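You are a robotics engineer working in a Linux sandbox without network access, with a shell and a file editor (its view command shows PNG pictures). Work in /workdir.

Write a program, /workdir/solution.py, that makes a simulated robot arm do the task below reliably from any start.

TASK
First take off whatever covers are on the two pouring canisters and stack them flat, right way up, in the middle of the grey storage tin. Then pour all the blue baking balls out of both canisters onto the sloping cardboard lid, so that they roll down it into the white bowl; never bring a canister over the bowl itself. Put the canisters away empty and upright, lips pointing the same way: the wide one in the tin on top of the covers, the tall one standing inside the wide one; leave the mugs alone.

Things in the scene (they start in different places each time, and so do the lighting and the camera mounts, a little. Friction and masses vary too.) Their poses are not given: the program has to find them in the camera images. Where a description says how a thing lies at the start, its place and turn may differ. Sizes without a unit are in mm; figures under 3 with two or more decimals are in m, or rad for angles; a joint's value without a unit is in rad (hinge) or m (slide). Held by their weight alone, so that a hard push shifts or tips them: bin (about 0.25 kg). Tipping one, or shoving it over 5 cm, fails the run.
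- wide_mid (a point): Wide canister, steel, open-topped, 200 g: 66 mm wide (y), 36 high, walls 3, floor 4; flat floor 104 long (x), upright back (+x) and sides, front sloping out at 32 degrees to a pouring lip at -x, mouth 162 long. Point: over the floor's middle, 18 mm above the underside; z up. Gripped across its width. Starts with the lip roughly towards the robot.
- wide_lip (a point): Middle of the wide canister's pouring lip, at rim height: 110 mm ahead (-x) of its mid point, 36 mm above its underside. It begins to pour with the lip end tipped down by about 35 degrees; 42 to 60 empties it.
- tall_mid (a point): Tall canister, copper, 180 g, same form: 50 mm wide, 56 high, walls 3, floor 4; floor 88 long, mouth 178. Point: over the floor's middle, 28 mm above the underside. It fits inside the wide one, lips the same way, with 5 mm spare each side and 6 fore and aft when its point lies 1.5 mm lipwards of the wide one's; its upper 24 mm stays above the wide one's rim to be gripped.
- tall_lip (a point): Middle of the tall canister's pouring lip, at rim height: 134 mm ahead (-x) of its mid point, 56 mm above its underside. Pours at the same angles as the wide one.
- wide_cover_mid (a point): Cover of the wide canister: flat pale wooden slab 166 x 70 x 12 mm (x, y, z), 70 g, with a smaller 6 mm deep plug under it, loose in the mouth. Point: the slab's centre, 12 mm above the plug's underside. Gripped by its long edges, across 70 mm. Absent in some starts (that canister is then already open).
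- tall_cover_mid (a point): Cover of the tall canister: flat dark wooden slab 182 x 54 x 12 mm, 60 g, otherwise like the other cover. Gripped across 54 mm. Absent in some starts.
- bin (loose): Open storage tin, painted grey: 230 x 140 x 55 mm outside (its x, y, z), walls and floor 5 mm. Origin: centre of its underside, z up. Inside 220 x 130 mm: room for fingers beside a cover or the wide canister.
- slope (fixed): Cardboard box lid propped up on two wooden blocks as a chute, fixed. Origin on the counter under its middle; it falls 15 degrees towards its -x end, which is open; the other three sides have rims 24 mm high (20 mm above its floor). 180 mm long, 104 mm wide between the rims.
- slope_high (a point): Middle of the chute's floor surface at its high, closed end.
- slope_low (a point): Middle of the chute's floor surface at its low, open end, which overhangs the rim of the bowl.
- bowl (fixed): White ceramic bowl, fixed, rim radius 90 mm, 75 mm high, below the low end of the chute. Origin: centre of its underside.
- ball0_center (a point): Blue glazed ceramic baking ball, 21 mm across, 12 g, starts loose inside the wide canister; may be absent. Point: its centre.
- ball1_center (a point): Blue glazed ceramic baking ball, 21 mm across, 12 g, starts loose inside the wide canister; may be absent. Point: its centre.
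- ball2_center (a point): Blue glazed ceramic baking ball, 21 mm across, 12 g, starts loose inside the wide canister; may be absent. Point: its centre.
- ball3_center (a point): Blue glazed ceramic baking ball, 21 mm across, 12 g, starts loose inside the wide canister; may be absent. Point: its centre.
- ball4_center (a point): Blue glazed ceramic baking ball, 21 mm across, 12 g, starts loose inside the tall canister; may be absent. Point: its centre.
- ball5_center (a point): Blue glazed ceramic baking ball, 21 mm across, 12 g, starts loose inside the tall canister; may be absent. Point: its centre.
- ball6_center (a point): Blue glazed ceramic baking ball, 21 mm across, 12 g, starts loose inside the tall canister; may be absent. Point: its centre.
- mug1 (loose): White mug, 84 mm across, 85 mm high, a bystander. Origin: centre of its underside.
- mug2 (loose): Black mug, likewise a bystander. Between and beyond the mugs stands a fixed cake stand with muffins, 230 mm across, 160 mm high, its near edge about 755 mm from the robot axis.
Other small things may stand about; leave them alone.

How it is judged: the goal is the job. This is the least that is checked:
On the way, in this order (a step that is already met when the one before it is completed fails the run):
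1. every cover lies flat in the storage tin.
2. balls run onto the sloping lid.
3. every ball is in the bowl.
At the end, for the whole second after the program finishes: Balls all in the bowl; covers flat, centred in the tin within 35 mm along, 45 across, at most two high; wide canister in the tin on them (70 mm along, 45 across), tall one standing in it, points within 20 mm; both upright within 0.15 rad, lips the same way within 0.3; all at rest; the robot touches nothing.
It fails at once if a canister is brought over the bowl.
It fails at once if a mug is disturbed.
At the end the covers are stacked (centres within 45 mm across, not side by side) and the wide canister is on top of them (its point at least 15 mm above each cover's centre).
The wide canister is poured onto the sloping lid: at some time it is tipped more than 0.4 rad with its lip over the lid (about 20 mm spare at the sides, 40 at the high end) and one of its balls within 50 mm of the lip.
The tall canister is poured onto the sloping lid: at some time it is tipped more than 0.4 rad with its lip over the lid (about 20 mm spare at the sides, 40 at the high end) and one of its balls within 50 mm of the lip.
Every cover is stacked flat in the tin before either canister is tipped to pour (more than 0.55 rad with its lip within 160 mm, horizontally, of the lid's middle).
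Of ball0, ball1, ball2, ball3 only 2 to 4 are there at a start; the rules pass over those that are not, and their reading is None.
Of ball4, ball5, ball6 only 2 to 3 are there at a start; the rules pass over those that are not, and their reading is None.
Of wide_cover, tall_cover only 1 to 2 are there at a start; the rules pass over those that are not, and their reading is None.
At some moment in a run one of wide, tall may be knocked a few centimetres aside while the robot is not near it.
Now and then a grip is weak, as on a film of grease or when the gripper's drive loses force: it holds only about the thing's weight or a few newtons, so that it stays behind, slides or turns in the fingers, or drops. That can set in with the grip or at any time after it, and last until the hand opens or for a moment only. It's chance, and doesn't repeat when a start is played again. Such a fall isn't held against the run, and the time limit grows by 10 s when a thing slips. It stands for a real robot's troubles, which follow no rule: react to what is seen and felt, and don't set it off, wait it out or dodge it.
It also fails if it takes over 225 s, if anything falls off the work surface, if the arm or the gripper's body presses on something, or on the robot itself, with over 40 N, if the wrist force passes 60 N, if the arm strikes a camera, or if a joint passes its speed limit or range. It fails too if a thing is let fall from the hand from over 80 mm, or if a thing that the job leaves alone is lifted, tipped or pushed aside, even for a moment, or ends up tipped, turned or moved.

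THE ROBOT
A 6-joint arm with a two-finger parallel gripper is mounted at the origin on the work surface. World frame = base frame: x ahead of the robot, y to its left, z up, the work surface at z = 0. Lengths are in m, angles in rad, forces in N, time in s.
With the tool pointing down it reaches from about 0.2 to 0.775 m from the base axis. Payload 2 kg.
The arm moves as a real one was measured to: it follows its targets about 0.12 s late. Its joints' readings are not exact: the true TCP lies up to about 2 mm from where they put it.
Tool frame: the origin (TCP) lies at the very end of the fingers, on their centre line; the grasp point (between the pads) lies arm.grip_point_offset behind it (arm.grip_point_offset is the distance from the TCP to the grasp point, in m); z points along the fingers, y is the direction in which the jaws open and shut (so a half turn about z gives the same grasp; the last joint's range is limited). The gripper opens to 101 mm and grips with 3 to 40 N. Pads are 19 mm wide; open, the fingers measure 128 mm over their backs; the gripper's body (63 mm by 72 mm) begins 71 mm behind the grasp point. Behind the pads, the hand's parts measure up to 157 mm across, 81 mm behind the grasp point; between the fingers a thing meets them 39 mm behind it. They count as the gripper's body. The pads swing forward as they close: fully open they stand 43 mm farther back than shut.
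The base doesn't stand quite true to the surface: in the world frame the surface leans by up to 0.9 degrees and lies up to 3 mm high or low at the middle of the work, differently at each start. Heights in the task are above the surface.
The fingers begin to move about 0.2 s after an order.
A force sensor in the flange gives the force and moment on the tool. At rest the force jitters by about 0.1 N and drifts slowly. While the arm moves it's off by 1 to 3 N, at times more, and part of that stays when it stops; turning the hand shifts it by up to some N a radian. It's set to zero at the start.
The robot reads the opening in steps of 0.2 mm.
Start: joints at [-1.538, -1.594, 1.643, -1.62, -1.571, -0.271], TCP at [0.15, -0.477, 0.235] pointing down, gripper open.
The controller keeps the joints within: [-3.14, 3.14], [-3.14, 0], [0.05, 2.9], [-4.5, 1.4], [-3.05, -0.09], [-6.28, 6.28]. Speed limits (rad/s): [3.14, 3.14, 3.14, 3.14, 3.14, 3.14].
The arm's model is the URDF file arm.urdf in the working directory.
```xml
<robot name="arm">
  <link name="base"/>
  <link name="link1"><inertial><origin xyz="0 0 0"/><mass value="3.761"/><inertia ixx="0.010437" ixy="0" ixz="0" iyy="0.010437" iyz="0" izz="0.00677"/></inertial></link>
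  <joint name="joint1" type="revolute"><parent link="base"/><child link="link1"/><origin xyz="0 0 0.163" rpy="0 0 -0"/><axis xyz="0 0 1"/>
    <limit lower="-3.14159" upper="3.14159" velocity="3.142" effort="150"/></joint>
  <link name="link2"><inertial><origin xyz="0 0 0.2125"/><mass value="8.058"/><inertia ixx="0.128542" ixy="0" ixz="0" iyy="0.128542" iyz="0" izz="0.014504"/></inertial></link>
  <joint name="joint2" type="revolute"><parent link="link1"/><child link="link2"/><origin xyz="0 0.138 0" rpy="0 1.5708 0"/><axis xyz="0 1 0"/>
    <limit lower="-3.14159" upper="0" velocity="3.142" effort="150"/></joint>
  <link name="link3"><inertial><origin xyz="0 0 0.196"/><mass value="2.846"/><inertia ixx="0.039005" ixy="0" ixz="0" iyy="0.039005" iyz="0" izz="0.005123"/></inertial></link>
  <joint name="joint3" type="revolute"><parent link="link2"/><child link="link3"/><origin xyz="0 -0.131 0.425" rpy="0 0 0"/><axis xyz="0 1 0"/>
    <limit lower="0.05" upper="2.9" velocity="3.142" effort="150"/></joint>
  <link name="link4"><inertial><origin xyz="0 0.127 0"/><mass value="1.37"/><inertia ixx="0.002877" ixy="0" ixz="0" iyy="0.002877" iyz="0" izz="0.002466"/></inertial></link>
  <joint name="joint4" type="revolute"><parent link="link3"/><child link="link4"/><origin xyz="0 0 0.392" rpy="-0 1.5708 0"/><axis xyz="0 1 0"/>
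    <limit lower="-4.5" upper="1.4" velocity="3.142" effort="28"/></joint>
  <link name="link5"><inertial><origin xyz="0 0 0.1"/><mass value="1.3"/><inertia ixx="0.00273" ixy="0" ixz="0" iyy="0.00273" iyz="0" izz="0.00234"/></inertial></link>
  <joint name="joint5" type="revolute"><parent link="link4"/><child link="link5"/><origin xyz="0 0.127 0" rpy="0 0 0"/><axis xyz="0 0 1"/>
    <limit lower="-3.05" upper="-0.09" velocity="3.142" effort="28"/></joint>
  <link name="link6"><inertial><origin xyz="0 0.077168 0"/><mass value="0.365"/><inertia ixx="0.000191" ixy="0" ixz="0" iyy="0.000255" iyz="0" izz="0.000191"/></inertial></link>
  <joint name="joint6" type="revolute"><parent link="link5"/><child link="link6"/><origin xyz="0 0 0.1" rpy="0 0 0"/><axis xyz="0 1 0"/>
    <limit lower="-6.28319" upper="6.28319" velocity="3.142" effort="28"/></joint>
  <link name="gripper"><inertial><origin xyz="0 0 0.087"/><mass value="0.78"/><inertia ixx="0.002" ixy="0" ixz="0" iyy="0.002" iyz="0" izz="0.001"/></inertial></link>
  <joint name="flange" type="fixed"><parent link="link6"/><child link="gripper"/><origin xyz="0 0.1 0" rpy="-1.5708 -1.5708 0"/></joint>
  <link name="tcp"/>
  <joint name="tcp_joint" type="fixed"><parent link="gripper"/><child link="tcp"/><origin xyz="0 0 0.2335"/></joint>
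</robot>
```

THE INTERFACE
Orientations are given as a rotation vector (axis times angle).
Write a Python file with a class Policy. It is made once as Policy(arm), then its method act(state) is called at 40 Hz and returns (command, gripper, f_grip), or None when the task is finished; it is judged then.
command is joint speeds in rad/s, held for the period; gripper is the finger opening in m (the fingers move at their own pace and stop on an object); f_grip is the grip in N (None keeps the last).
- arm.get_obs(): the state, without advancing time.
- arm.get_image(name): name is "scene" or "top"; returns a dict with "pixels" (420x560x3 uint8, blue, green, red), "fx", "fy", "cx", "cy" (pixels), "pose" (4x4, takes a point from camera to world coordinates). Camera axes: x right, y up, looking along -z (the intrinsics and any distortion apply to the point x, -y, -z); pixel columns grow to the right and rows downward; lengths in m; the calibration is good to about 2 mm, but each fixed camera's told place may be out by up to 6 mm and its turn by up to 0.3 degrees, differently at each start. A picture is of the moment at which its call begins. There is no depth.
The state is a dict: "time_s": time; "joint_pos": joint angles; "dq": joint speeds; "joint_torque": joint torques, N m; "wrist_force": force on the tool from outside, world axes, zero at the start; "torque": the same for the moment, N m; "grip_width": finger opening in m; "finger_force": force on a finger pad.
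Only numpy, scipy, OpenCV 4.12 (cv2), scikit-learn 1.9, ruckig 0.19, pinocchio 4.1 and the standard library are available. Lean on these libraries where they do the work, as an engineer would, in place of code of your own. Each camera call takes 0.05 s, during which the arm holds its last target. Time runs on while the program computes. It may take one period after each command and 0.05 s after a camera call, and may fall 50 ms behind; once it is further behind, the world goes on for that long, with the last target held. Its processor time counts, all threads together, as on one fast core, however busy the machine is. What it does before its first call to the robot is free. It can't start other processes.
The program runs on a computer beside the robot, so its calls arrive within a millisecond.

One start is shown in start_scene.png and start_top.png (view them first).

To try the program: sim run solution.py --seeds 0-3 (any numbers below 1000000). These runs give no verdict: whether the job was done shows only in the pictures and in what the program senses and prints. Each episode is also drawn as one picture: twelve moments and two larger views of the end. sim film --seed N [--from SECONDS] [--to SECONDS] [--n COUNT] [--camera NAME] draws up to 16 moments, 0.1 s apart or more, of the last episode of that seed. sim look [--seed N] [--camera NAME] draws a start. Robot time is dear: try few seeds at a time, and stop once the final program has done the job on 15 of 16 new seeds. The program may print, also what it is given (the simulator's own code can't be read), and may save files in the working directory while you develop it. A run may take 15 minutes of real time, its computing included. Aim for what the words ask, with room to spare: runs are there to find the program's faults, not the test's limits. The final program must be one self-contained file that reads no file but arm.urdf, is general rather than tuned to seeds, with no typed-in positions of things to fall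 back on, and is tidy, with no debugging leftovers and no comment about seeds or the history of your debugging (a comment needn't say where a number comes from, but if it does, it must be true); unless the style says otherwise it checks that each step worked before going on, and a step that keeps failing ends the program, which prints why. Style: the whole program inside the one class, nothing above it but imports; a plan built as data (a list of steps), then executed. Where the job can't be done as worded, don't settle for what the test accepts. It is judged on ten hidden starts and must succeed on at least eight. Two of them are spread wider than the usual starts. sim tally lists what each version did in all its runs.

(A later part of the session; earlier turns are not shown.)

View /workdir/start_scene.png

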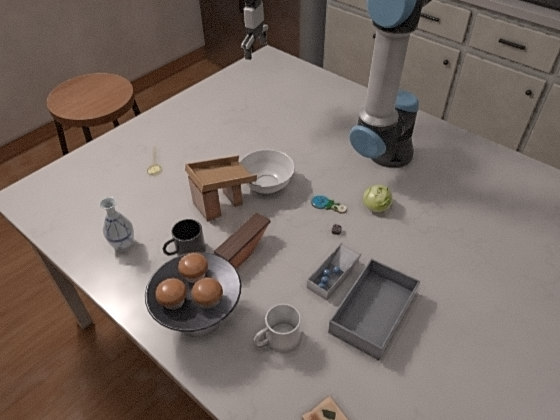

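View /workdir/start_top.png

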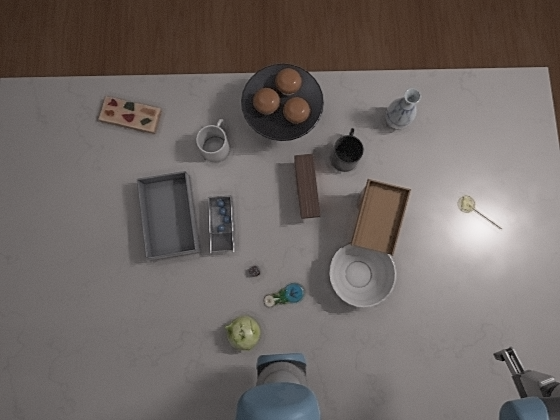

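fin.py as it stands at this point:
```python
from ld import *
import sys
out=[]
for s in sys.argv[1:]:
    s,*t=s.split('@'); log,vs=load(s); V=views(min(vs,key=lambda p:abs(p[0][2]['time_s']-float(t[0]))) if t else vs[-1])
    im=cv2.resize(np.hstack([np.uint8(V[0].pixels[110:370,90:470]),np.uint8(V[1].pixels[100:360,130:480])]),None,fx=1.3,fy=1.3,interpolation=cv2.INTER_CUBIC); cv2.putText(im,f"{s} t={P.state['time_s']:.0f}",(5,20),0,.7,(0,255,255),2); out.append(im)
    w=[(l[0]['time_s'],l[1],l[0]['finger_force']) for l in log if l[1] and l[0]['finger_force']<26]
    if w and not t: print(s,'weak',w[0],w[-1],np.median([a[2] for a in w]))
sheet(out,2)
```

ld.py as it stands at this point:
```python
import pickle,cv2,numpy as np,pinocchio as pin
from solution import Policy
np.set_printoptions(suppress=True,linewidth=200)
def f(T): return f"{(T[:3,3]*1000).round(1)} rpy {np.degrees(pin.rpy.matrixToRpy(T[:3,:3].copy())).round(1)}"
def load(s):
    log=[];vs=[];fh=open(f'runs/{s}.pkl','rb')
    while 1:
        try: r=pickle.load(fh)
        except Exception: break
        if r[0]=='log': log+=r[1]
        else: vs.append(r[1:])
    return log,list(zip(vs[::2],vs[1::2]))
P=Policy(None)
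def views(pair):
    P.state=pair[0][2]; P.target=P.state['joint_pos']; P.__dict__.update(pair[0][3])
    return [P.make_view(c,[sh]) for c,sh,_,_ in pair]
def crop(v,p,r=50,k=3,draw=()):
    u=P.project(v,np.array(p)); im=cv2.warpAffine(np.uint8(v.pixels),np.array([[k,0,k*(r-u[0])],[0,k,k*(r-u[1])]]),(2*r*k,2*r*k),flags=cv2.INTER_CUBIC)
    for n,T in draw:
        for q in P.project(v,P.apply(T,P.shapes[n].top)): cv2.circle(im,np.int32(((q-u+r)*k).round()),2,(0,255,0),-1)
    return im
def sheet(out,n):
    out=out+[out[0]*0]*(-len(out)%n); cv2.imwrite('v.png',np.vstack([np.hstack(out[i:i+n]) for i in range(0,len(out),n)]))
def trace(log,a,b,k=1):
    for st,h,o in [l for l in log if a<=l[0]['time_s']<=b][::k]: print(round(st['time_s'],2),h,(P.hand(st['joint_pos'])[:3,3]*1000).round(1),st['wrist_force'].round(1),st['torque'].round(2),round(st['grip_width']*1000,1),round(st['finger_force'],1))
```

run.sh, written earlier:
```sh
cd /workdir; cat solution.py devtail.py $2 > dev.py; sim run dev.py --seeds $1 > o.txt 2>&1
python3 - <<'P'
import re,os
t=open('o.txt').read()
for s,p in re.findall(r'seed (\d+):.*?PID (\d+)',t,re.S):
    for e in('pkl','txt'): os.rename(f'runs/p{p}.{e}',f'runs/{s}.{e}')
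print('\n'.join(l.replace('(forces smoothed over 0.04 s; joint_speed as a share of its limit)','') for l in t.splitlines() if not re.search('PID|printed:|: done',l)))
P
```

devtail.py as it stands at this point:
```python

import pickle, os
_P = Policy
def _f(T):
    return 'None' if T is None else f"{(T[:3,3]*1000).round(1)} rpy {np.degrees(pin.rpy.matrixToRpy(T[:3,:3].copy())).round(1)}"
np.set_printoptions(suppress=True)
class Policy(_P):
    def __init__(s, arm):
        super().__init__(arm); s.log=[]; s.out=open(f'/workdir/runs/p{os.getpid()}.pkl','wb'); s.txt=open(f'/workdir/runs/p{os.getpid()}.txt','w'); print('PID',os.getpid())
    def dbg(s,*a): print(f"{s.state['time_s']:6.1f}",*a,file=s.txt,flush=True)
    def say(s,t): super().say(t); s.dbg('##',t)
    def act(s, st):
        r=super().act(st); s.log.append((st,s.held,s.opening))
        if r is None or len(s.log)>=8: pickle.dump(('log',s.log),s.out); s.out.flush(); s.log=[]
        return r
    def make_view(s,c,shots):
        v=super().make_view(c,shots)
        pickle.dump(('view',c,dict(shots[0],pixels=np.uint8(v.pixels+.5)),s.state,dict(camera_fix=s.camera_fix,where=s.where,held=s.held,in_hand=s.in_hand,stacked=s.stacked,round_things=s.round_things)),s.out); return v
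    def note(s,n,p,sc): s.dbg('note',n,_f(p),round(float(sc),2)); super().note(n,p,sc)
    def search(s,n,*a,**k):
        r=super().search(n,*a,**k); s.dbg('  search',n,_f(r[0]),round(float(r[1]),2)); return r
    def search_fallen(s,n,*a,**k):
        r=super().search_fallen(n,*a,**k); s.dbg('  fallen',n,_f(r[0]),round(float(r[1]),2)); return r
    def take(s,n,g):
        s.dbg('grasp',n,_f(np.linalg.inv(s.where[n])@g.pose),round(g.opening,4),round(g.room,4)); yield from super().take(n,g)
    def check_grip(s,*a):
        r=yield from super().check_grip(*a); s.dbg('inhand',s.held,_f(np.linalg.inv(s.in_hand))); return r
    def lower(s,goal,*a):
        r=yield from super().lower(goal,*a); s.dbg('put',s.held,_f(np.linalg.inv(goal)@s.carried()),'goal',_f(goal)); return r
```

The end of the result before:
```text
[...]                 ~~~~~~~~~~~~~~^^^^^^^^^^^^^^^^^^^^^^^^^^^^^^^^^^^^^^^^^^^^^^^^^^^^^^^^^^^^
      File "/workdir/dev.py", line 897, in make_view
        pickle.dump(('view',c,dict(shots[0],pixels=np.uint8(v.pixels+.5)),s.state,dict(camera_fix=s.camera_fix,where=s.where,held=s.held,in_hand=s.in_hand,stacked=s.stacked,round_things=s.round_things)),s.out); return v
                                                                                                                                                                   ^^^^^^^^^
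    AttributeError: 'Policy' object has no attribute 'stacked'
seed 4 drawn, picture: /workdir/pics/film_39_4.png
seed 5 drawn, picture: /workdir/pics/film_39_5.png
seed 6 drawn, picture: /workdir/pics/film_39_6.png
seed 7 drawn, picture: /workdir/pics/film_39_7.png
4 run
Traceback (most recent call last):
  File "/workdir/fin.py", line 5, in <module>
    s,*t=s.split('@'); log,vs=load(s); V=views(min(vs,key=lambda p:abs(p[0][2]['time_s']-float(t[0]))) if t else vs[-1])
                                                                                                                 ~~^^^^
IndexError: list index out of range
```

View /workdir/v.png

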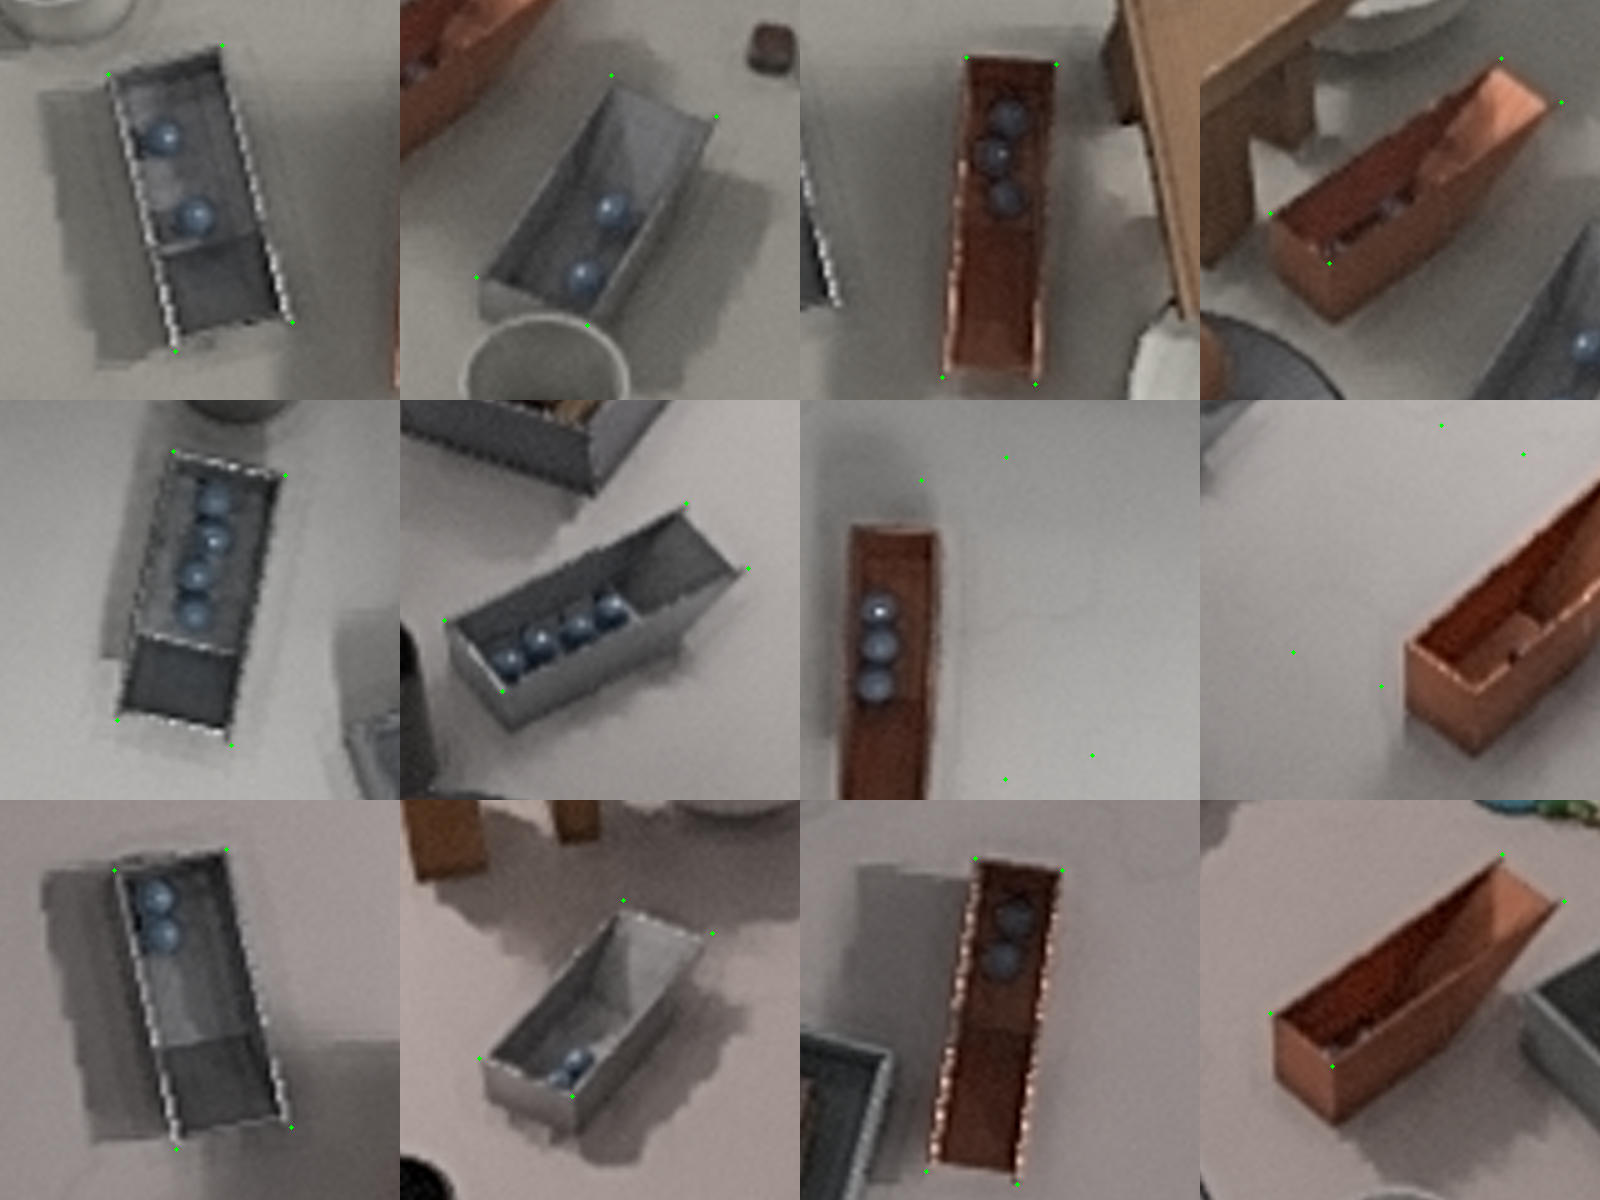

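```bash
cd /workdir; sed -i 's/stacked=s.stacked/done=s.done,home=s.home/' devtail.py; bash run.sh 2 | tail -25; grep -q Traceback o.txt || { bash run.sh 4-7 inj.py | cut -c1-160; python3 fin.py 2 4 5 6 7; }
```

View /workdir/v.png

```text
seed 2: ran (94.38 s, 2.66 s of it while the program computed)
  peaks : {'wrist_N': 17.67, 'joint_speed': 0.5}
seed 2 drawn, picture: /workdir/pics/film_40_2.png
1 run
seed 4: stopped at 45.71 s: the force at the wrist passed 60 N (45.71 s, 2.39 s of it while the program computed)
  peaks : {'wrist_N': 60.37, 'joint_speed': 0.49}
      33.0 s  INJECT tall_cover [457.8 407.3  97. ] rpy [  0.   -0.  -14.3]
      33.8 s  stack_cover tall: tall_cover slipped out of the hand
seed 5: ran (78.17 s, 7.54 s of it while the program computed)
  peaks : {'wrist_N': 17.61, 'joint_speed': 0.54}
      19.6 s  INJECT wide_cover [ 463.8 -328.9   97. ] rpy [ 0.  0. -7.]
      20.2 s  stack_cover wide: wide_cover slipped out of the hand
      58.6 s  INJECT wide [653.3 358.5 198.4] rpy [ -0.  -14.7  -1.8]
      59.2 s  pour wide: wide slipped out of the hand
      61.0 s  pour wide: a pose is out of reach
      62.5 s  pour wide: a pose is out of reach
      64.2 s  pour wide: a pose is out of reach
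      76.7 s  pour wide: the fingers closed to 50 mm on wide
      76.9 s  giving up: pour wide failed 5 times
seed 6: ran (90.28 s, 2.88 s of it while the program computed)
  peaks : {'wrist_N': 11.17, 'joint_speed': 0.51}
      33.7 s  INJECT wide [ 719.7 -137.7  189.2] rpy [  0.7 -12.    3.9]
      34.4 s  pour wide: wide slipped out of the hand
seed 7: ran (110.42 s, 3.17 s of it while the program computed)
  peaks : {'wrist_N': 18.02, 'joint_speed': 0.54}
      32.7 s  INJECT wide [629.6 106.  177.5] rpy [-0.  -0.1 22.5]
      33.4 s  pour wide: wide slipped out of the hand
      59.7 s  stow wide: wide does not lie where it should
      71.9 s  stow wide: wide does not lie where it should
      84.2 s  stow wide: wide does not lie where it should
      96.4 s  stow wide: wide does not lie where it should
     108.7 s  stow wide: wide does not lie where it should
     109.1 s  giving up: stow wide failed 5 times
seed 4 drawn, picture: /workdir/pics/film_44_4.png
seed 5 drawn, picture: /workdir/pics/film_44_5.png
seed 6 drawn, picture: /workdir/pics/film_44_6.png
seed 7 drawn, picture: /workdir/pics/film_44_7.png
4 run
2 weak (20.1583, 'wide_cover', 25.87681531906128) (20.2583, 'wide_cover', 5.349959805607796) 6.953060254454613
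4 weak (33.2083, 'tall_cover', 0.0) (41.3167, 'tall_cover', 0.0) 0.0
5 weak (19.8167, 'wide_cover', 0.0) (59.2083, 'wide', 0.0) 0.0
6 weak (32.3667, 'wide', 22.396763563156128) (34.3667, 'wide', 0.4172017931705341) 0.0
7 weak (18.6167, 'tall_cover', 25.82988202571869) (33.35, 'wide', 0.0) 16.654125452041626
```

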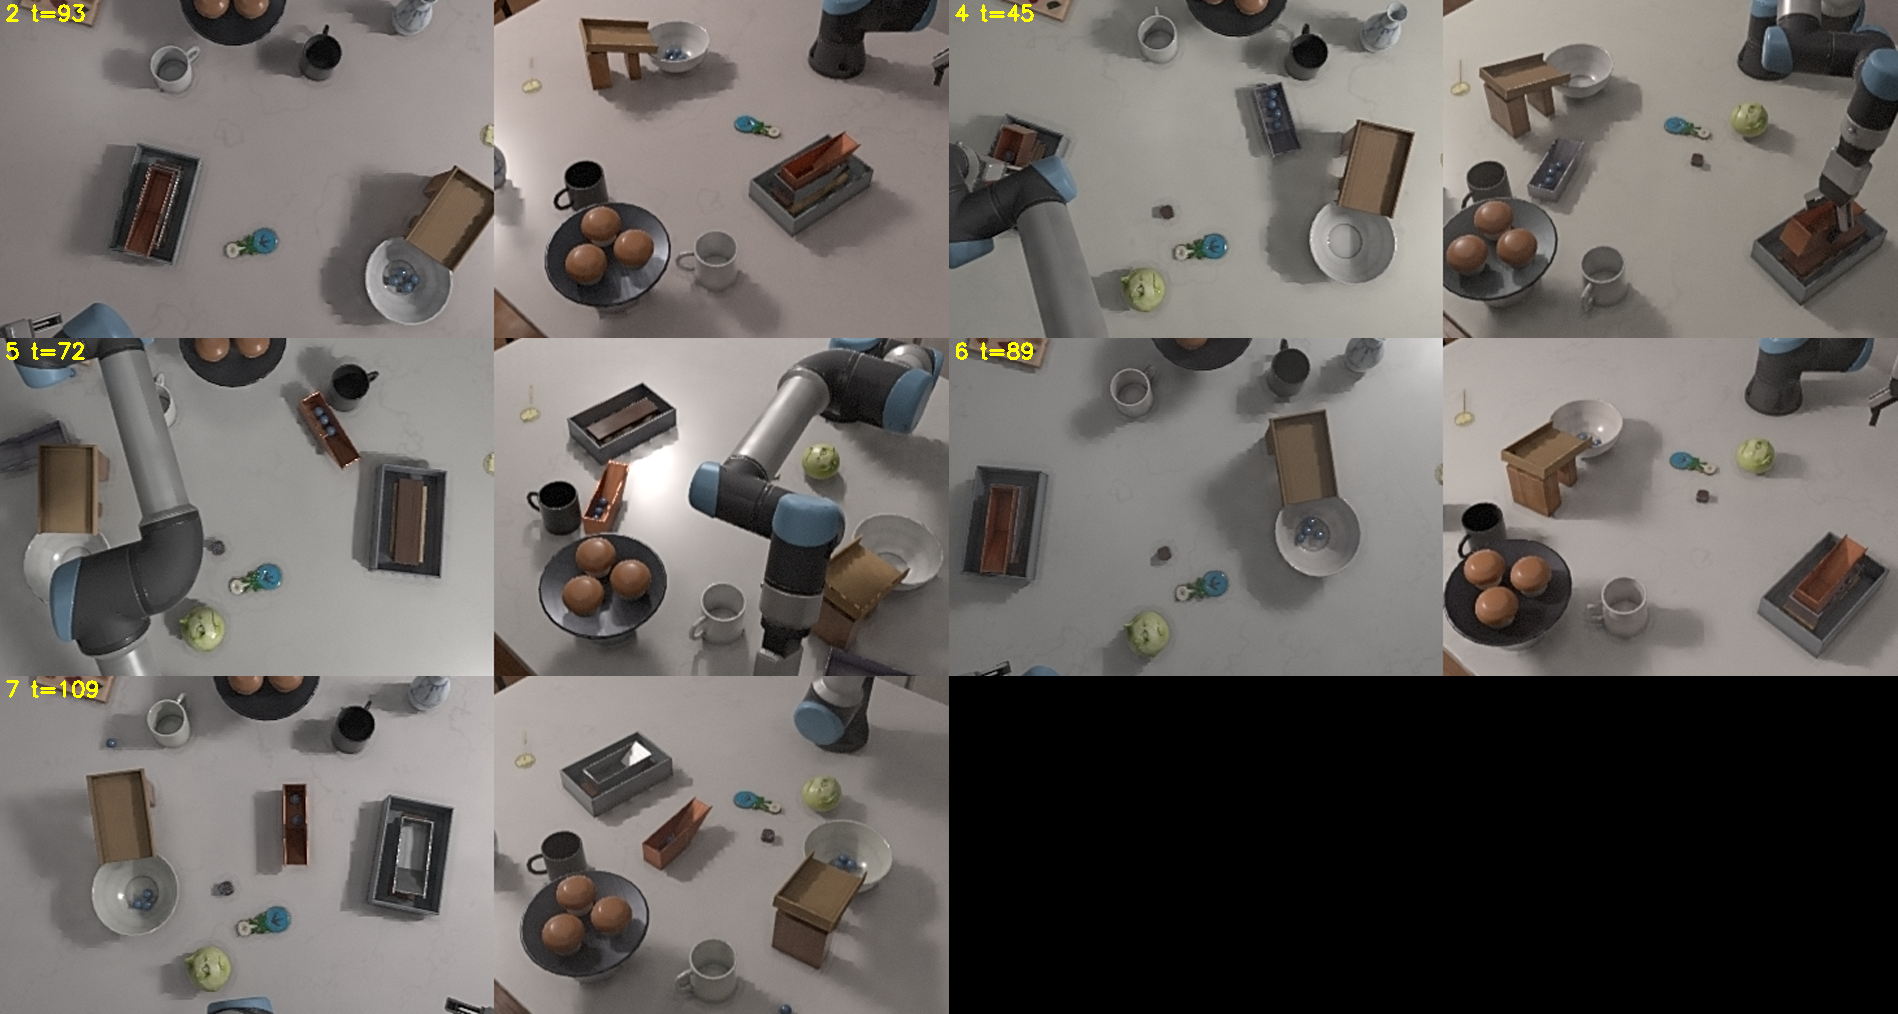

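```bash
cd /workdir; sed -n '/INJECT/,$p' runs/4.txt; echo; sed -n '/survey: done/,/71.9/p' runs/7.txt | grep -v "note tin"; grep -E "grasp|inhand|put" runs/2.txt;  python3 - <<'E'
from ld import *
log,vs=load(2); trace(log,20.1,20.4,2)
log,vs=load(7); trace(log,18.4,23,14)
log,vs=load(6); trace(log,32.2,33.7,6)
log,vs=load(4); trace(log,40.5,42,8); trace(log,45.4,46,2)
E
```

```text
  33.0 ## INJECT tall_cover [457.8 407.3  97. ] rpy [  0.   -0.  -14.3]
  33.6 inhand tall_cover [-9.7  0.  25.4] rpy [  0.  -24.4   0. ]
  33.8 ## stack_cover tall: tall_cover slipped out of the hand
  36.0 note tin [457.8 407.4   4.7] rpy [  0.   -0.  -14.3] 0.64
  36.0   search tall_cover [548.8 199.9   3.2] rpy [ 0.  0. 29.] 0.54
  36.0 note tall_cover [545.3 195.2  13.7] rpy [-10.5   8.8  28.9] 0.56
  36.0 note wide [ 659.6 -137.6    0.2] rpy [-0.   0.  20.7] 0.59
  38.0 grasp tall_cover [ 0.   0.  -5.9] rpy [-0. -0.  0.] 0.07 0.046
  43.7 inhand tall_cover [13.3  0.   0.7] rpy [-0. -9.  0.]
  44.5 inhand tall_cover [8.3 0.  0. ] rpy [-0.  -9.3  0. ]

  10.0 ## survey: done
  10.0 ## stack_cover wide: done
  12.5 note tall_cover [543.2 -69.7  50.8] rpy [-0.   0.   1.7] 0.82
  12.5 note wide [667.8 124.    1.1] rpy [ 0.  -0.  22.7] 0.57
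  14.4 grasp tall_cover [-0.   0.  -5.9] rpy [0. 0. 0.] 0.07 0.0704
  19.8 inhand tall_cover [-1.3  0.  -4.8] rpy [-0. -0. -0.]
  22.4 put tall_cover [-0.   0.  -2.6] rpy [0. 0. 0.] goal [ 487.6 -315.1    2.5] rpy [-0.  -0.  -9.7]
  25.2 note tall_cover [ 487.9 -318.    -3.5] rpy [-0.  -0.  -9.7] 0.67
  25.2 ## stack_cover tall: done
  25.6   search wide [629.3 104.5   2.7] rpy [ 0.   0.  22.6] 0.61
  25.6 note wide [629.3 104.5   2.7] rpy [ 0.   0.  22.6] 0.61
  25.6 note tall [588.1 -67.1   1.3] rpy [-0.   0.   1.7] 0.72
  28.1 grasp wide [-15.   -0.   -3.5] rpy [ 0. -0.  0.] 0.082 0.0683
  32.7 ## INJECT wide [629.6 106.  177.5] rpy [-0.  -0.1 22.5]
  33.4 ## pour wide: wide slipped out of the hand
  35.5   search wide [623.9 110.4   4.3] rpy [ 0.   0.  -1.1] 0.73
  35.5 note wide [623.9 110.4   4.3] rpy [ 0.   0.  -1.1] 0.73
  35.5 note tall [588.2 -67.1   1.5] rpy [ 0.  -0.   1.7] 0.72
  37.6 grasp wide [-15.   -0.   -3.5] rpy [-0.  0.  0.] 0.082 0.0554
  43.7 inhand wide [-14.3   0.   -3.6] rpy [-0.   0.2 -0. ]
  44.7 inhand wide [-15.    0.   -3.5] rpy [0.  0.3 0. ]
  49.6 inhand wide [-13.8   0.   -1.4] rpy [0.  0.3 0. ]
  51.3 ## pour wide: done
  54.7 inhand wide [-15.8   0.   -2.3] rpy [0.  0.5 0. ]
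  57.0 put wide [-0.   0.   0.8] rpy [-0.  0.  0.] goal [ 509.5 -319.7   20.5] rpy [ 0.  -0.  -9.9]
  59.7 note wide [ 506.3 -325.9   18.2] rpy [ -6.5   2.3 -11.5] 0.68
  59.7 ## stow wide: wide does not lie where it should
  60.3 note wide [ 506.4 -325.7   18.4] rpy [ -6.6   1.9 -11.3] 0.68
  61.8 grasp wide [-15.   -0.   -3.5] rpy [0. 0. 0.] 0.082 0.0086
  67.0 inhand wide [-17.    0.   -4.1] rpy [-0.   0.2  0. ]
  69.2 put wide [-0.   0.   2.7] rpy [-0.  0.  0.] goal [ 509.  -321.4   20.5] rpy [ 0.  -0.  -9.3]
  71.9 note wide [ 506.  -325.7   17.9] rpy [-6.5  1.5 -9.1] 0.65
  14.8 grasp wide_cover [ -0.    0.  -12.3] rpy [ 0. -0.  0.] 0.086 0.1101
  20.8 inhand wide_cover [ 0.5  0.  -5.9] rpy [ 0. -2.  0.]
  23.2 put wide_cover [-0.  -0.   2.7] rpy [-0.  0.  0.] goal [421.  195.1   4.6] rpy [  0.  -0. -14.]
  28.1 grasp tall_cover [ 0.   0.  -5.9] rpy [0. 0. 0.] 0.07 0.017
  33.4 inhand tall_cover [-0.6  0.  -6. ] rpy [ 0.   0.1 -0. ]
  35.5 put tall_cover [-0.  -0.   3.2] rpy [-0.  0. -0.] goal [421.2 194.9  22.6] rpy [  0.   -0.  -14.1]
  41.1 grasp wide [-15.    0.   -3.5] rpy [0. 0. 0.] 0.082 0.1233
  47.4 inhand wide [-14.9   0.   -2.5] rpy [0.  0.2 0. ]
  48.3 inhand wide [-13.8   0.   -2.3] rpy [0.  0.4 0. ]
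  53.2 inhand wide [-13.4   0.   -2.6] rpy [0.  0.5 0. ]
  59.2 inhand wide [-12.4   0.   -3.4] rpy [0.  0.6 0. ]
  61.5 put wide [-0.  -0.   1.3] rpy [ 0.  0. -0.] goal [443.5 189.8  40.6] rpy [  0.  -0. -14.]
  67.1 grasp tall [-14.    0.   29.3] rpy [0. 0. 0.] 0.066 0.0161
  74.5 inhand tall [-13.4  -0.   31.3] rpy [0.  0.2 0. ]
  75.5 inhand tall [-13.   -0.   31.5] rpy [0.  0.4 0. ]
  80.3 inhand tall [-11.   -0.   34.4] rpy [ 0. -2.  0.]
  86.4 inhand tall [-10.3  -0.   33.2] rpy [ 0. -2.  0.]
  90.0 put tall [-0.  -0.  -4.5] rpy [-0.  0. -0.] goal [444.2 190.1  52.1] rpy [  0.    0.  -14.5]
20.11 wide_cover [423.3 185.2  84.7] [-0.1  2.5 -0.8] [ 0.11  0.01 -0.01] 69.2 35.6
20.16 wide_cover [422.3 189.3  84.6] [-0.1  2.3 -0.2] [ 0.1   0.04 -0.01] 69.4 25.9
20.21 wide_cover [421.7 192.   84.6] [-0.   2.7 -0.8] [ 0.08  0.02 -0.01] 69.8 7.0
20.26 wide_cover [421.3 193.7  84.6] [ 0.1  2.  -0.3] [ 0.06  0.01 -0.01] 69.8 5.3
20.31 wide_cover [421.  194.5  84.6] [ 0.2  1.5 -0.4] [ 0.03 -0.01 -0.01] 68.4 55.3
20.36 wide_cover [421.  194.9  84.5] [-0.3  1.5 -0.4] [ 0.02 -0.   -0.01] 68.4 55.2
18.42 tall_cover [ 529.6 -130.6   91. ] [-3.4  2.7 -0.4] [0.12 0.04 0.04] 53.2 30.9
18.77 tall_cover [ 505.9 -235.6   91. ] [-2.2  0.5 -1.3] [-0.02  0.07  0.04] 53.6 16.7
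19.12 tall_cover [ 489.6 -305.9   91. ] [-1.1  0.9 -1.1] [-0.09  0.08  0.03] 53.6 16.6
19.47 tall_cover [ 487.6 -315.1   87.1] [-2.9  1.3  0. ] [0.04 0.04 0.03] 53.6 16.7
19.82 tall_cover [ 487.5 -315.    74.1] [-2.5  1.5 -0.4] [0.04 0.05 0.04] 53.6 16.7
20.37 tall_cover [ 486.4 -314.8   75. ] [-2.2  1.8 -0.6] [0.04 0.06 0.03] 53.6 16.7
20.72 tall_cover [ 486.4 -314.9   60.7] [-3.2  1.3 -0.2] [0.04 0.07 0.03] 53.6 16.7
21.07 tall_cover [ 486.2 -314.7   18.3] [-2.   0.7 -1.3] [0.03 0.06 0.04] 53.6 16.7
21.42 tall_cover [ 486.2 -314.8    9.7] [-2.5  1.4 -0.2] [0.03 0.06 0.04] 53.6 16.7
21.77 tall_cover [ 486.3 -314.8    4.5] [-2.1  1.3 -0.5] [0.04 0.05 0.03] 53.6 16.7
22.12 tall_cover [ 486.3 -314.8   -2.4] [-2.2  1.  -0.5] [0.03 0.06 0.02] 53.6 16.7
22.47 None [ 486.5 -315.1   -4.8] [-2.2  1.1  1.7] [-0.07 -0.09  0.03] 53.0 39.6
22.82 None [ 486.3 -314.8   -4.9] [-2.5  1.6  0.3] [0.04 0.05 0.03] 65.0 0.0
32.22 wide [677.4  66.4  63.7] [-5.3 -0.3 -3.5] [ 0.02  0.14 -0.07] 65.4 37.3
32.37 wide [677.7  66.4 104. ] [-4.4 -1.   0.7] [-0.    0.11 -0.07] 65.6 22.4
32.52 wide [677.7  66.4 139.9] [-4.5  0.1 -1.7] [ 0.02  0.13 -0.08] 64.8 60.8
32.67 wide [677.7  66.4 163.7] [-2.9  0.1 -2.2] [-0.03  0.06 -0.06] 64.8 60.8
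32.82 wide [677.5  66.4 173. ] [-3.5  0.7 -2.7] [ 0.03  0.12 -0.07] 64.8 60.8
32.97 wide [677.5  65.8 174.2] [-3.9  0.7 -2.6] [ 0.09  0.15 -0.08] 64.8 60.9
33.12 wide [678.4  58.7 174.5] [-4.2  1.3 -1.5] [ 0.18  0.19 -0.09] 64.8 60.9
33.27 wide [681.2  38.  175.3] [-4.   1.7 -1.6] [ 0.19  0.23 -0.08] 64.8 60.9
33.42 wide [686.    2.9 176.7] [-6.1 -0.8 -3.5] [ 0.14  0.33 -0.08] 64.8 60.9
33.57 wide [692.3 -42.7 178.5] [-5.4  0.9 -2.2] [ 0.04  0.46 -0.11] 64.8 60.9
40.52 None [545.1 193.8   7.9] [6.6 0.3 0.7] [ 0.47 -0.27  0.12] 61.8 0.1
40.72 None [545.5 193.9   8.6] [6.1 0.3 9.7] [-0.01  0.28  0.07] 54.6 25.7
40.92 tall_cover [545.5 193.9   8.7] [6.9 0.3 6.4] [ 0.26 -0.14  0.12] 54.6 26.2
41.12 tall_cover [544.6 193.7  17.6] [ 5.7  0.6 -3.8] [ 0.58 -0.24  0.11] 54.4 28.1
41.32 tall_cover [544.9 193.8  49.4] [ 7.3  1.2 -0.3] [ 0.53 -0.21  0.09] 51.8 0.0
41.52 tall_cover [545.2 193.9  87.2] [ 6.6 -0.  -0.8] [ 0.51 -0.24  0.11] 49.6 51.2
41.72 tall_cover [545.1 193.9 107.1] [ 5.9  0.9 -1.7] [ 0.52 -0.24  0.11] 49.6 51.2
41.92 tall_cover [544.5 194.9 109.2] [ 6.4 -0.3 -1.4] [ 0.46 -0.26  0.12] 49.6 51.2
45.42 tall_cover [465.8 405.4  71.4] [ 3.4 -1.5 -1.2] [0.07 0.3  0.03] 49.6 51.1
45.47 tall_cover [465.8 405.4  66.9] [ 2.5 -1.4 -1.4] [0.06 0.31 0.02] 49.6 51.1
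45.52 tall_cover [465.8 405.4  61.7] [ 3.1 -1.3 -1.6] [0.06 0.32 0.02] 49.6 51.1
45.57 tall_cover [465.7 405.3  56.5] [ 3.8 -1.9 -2.8] [0.07 0.31 0.02] 49.6 51.1
```

```bash
cd /workdir; python3 - <<'E'
from ld import *
log,vs=load(7); out=[]
for t,n in((25.6,'tall_cover'),(60.3,'wide')):
    V=views(min(vs,key=lambda p:abs(p[0][2]['time_s']-t))); B=P.berth(n)
    for vv in (V,V[:1],V[1:]):
        r=P.fit(n,B,vv,[.004,.004,.003*(len(vv)-1),0,0,.04]); print(f(r[0]),r[1])
    out+=[crop(v,P.where['tin'][:3,3]+[0,0,.04],48,5,[(n,T),('tin',P.where['tin'])]) for T in (B,P.where[n]) for v in V]
log,vs=load(4); V=views(min(vs,key=lambda p:abs(p[0][2]['time_s']-36))); n='tall_cover'; B=P.berth(n)
r=P.best_fit(n,[B],V,[.004,.004,.003,0,0,.04]); print(f(r[0]),r[1]); r2=P.search_fallen(n,V); print(f(r2[0]),r2[1])
out+=[crop(v,P.where['tin'][:3,3]+[0,0,.04],48,5,[(n,T)]) for T in (r[0],r2[0]) for v in V]
sheet(out,4)
E
```

View /workdir/v.png

```text
[ 488.5 -317.6   -2.7] rpy [-0.   0.  -9.6] 0.6590337
[ 488.5 -317.1    2.5] rpy [ 0.  -0.  -9.5] 0.6791577
[ 490.5 -312.5    2.5] rpy [-0.   0.  -9.9] 0.5530031
[ 509.8 -316.7   25.6] rpy [  0.   -0.  -10.3] 0.5693917
[ 507.7 -317.2   20.5] rpy [  0.   -0.  -10.2] 0.54604274
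[ 505.6 -322.1   20.5] rpy [  0.    0.  -10.8] 0.53111833
[455.4 414.5  28.9] rpy [  0.   -0.  -15.6] 0.4916134
[543.1 194.7  22.9] rpy [-8.8 12.3 29. ] 0.68087214
```

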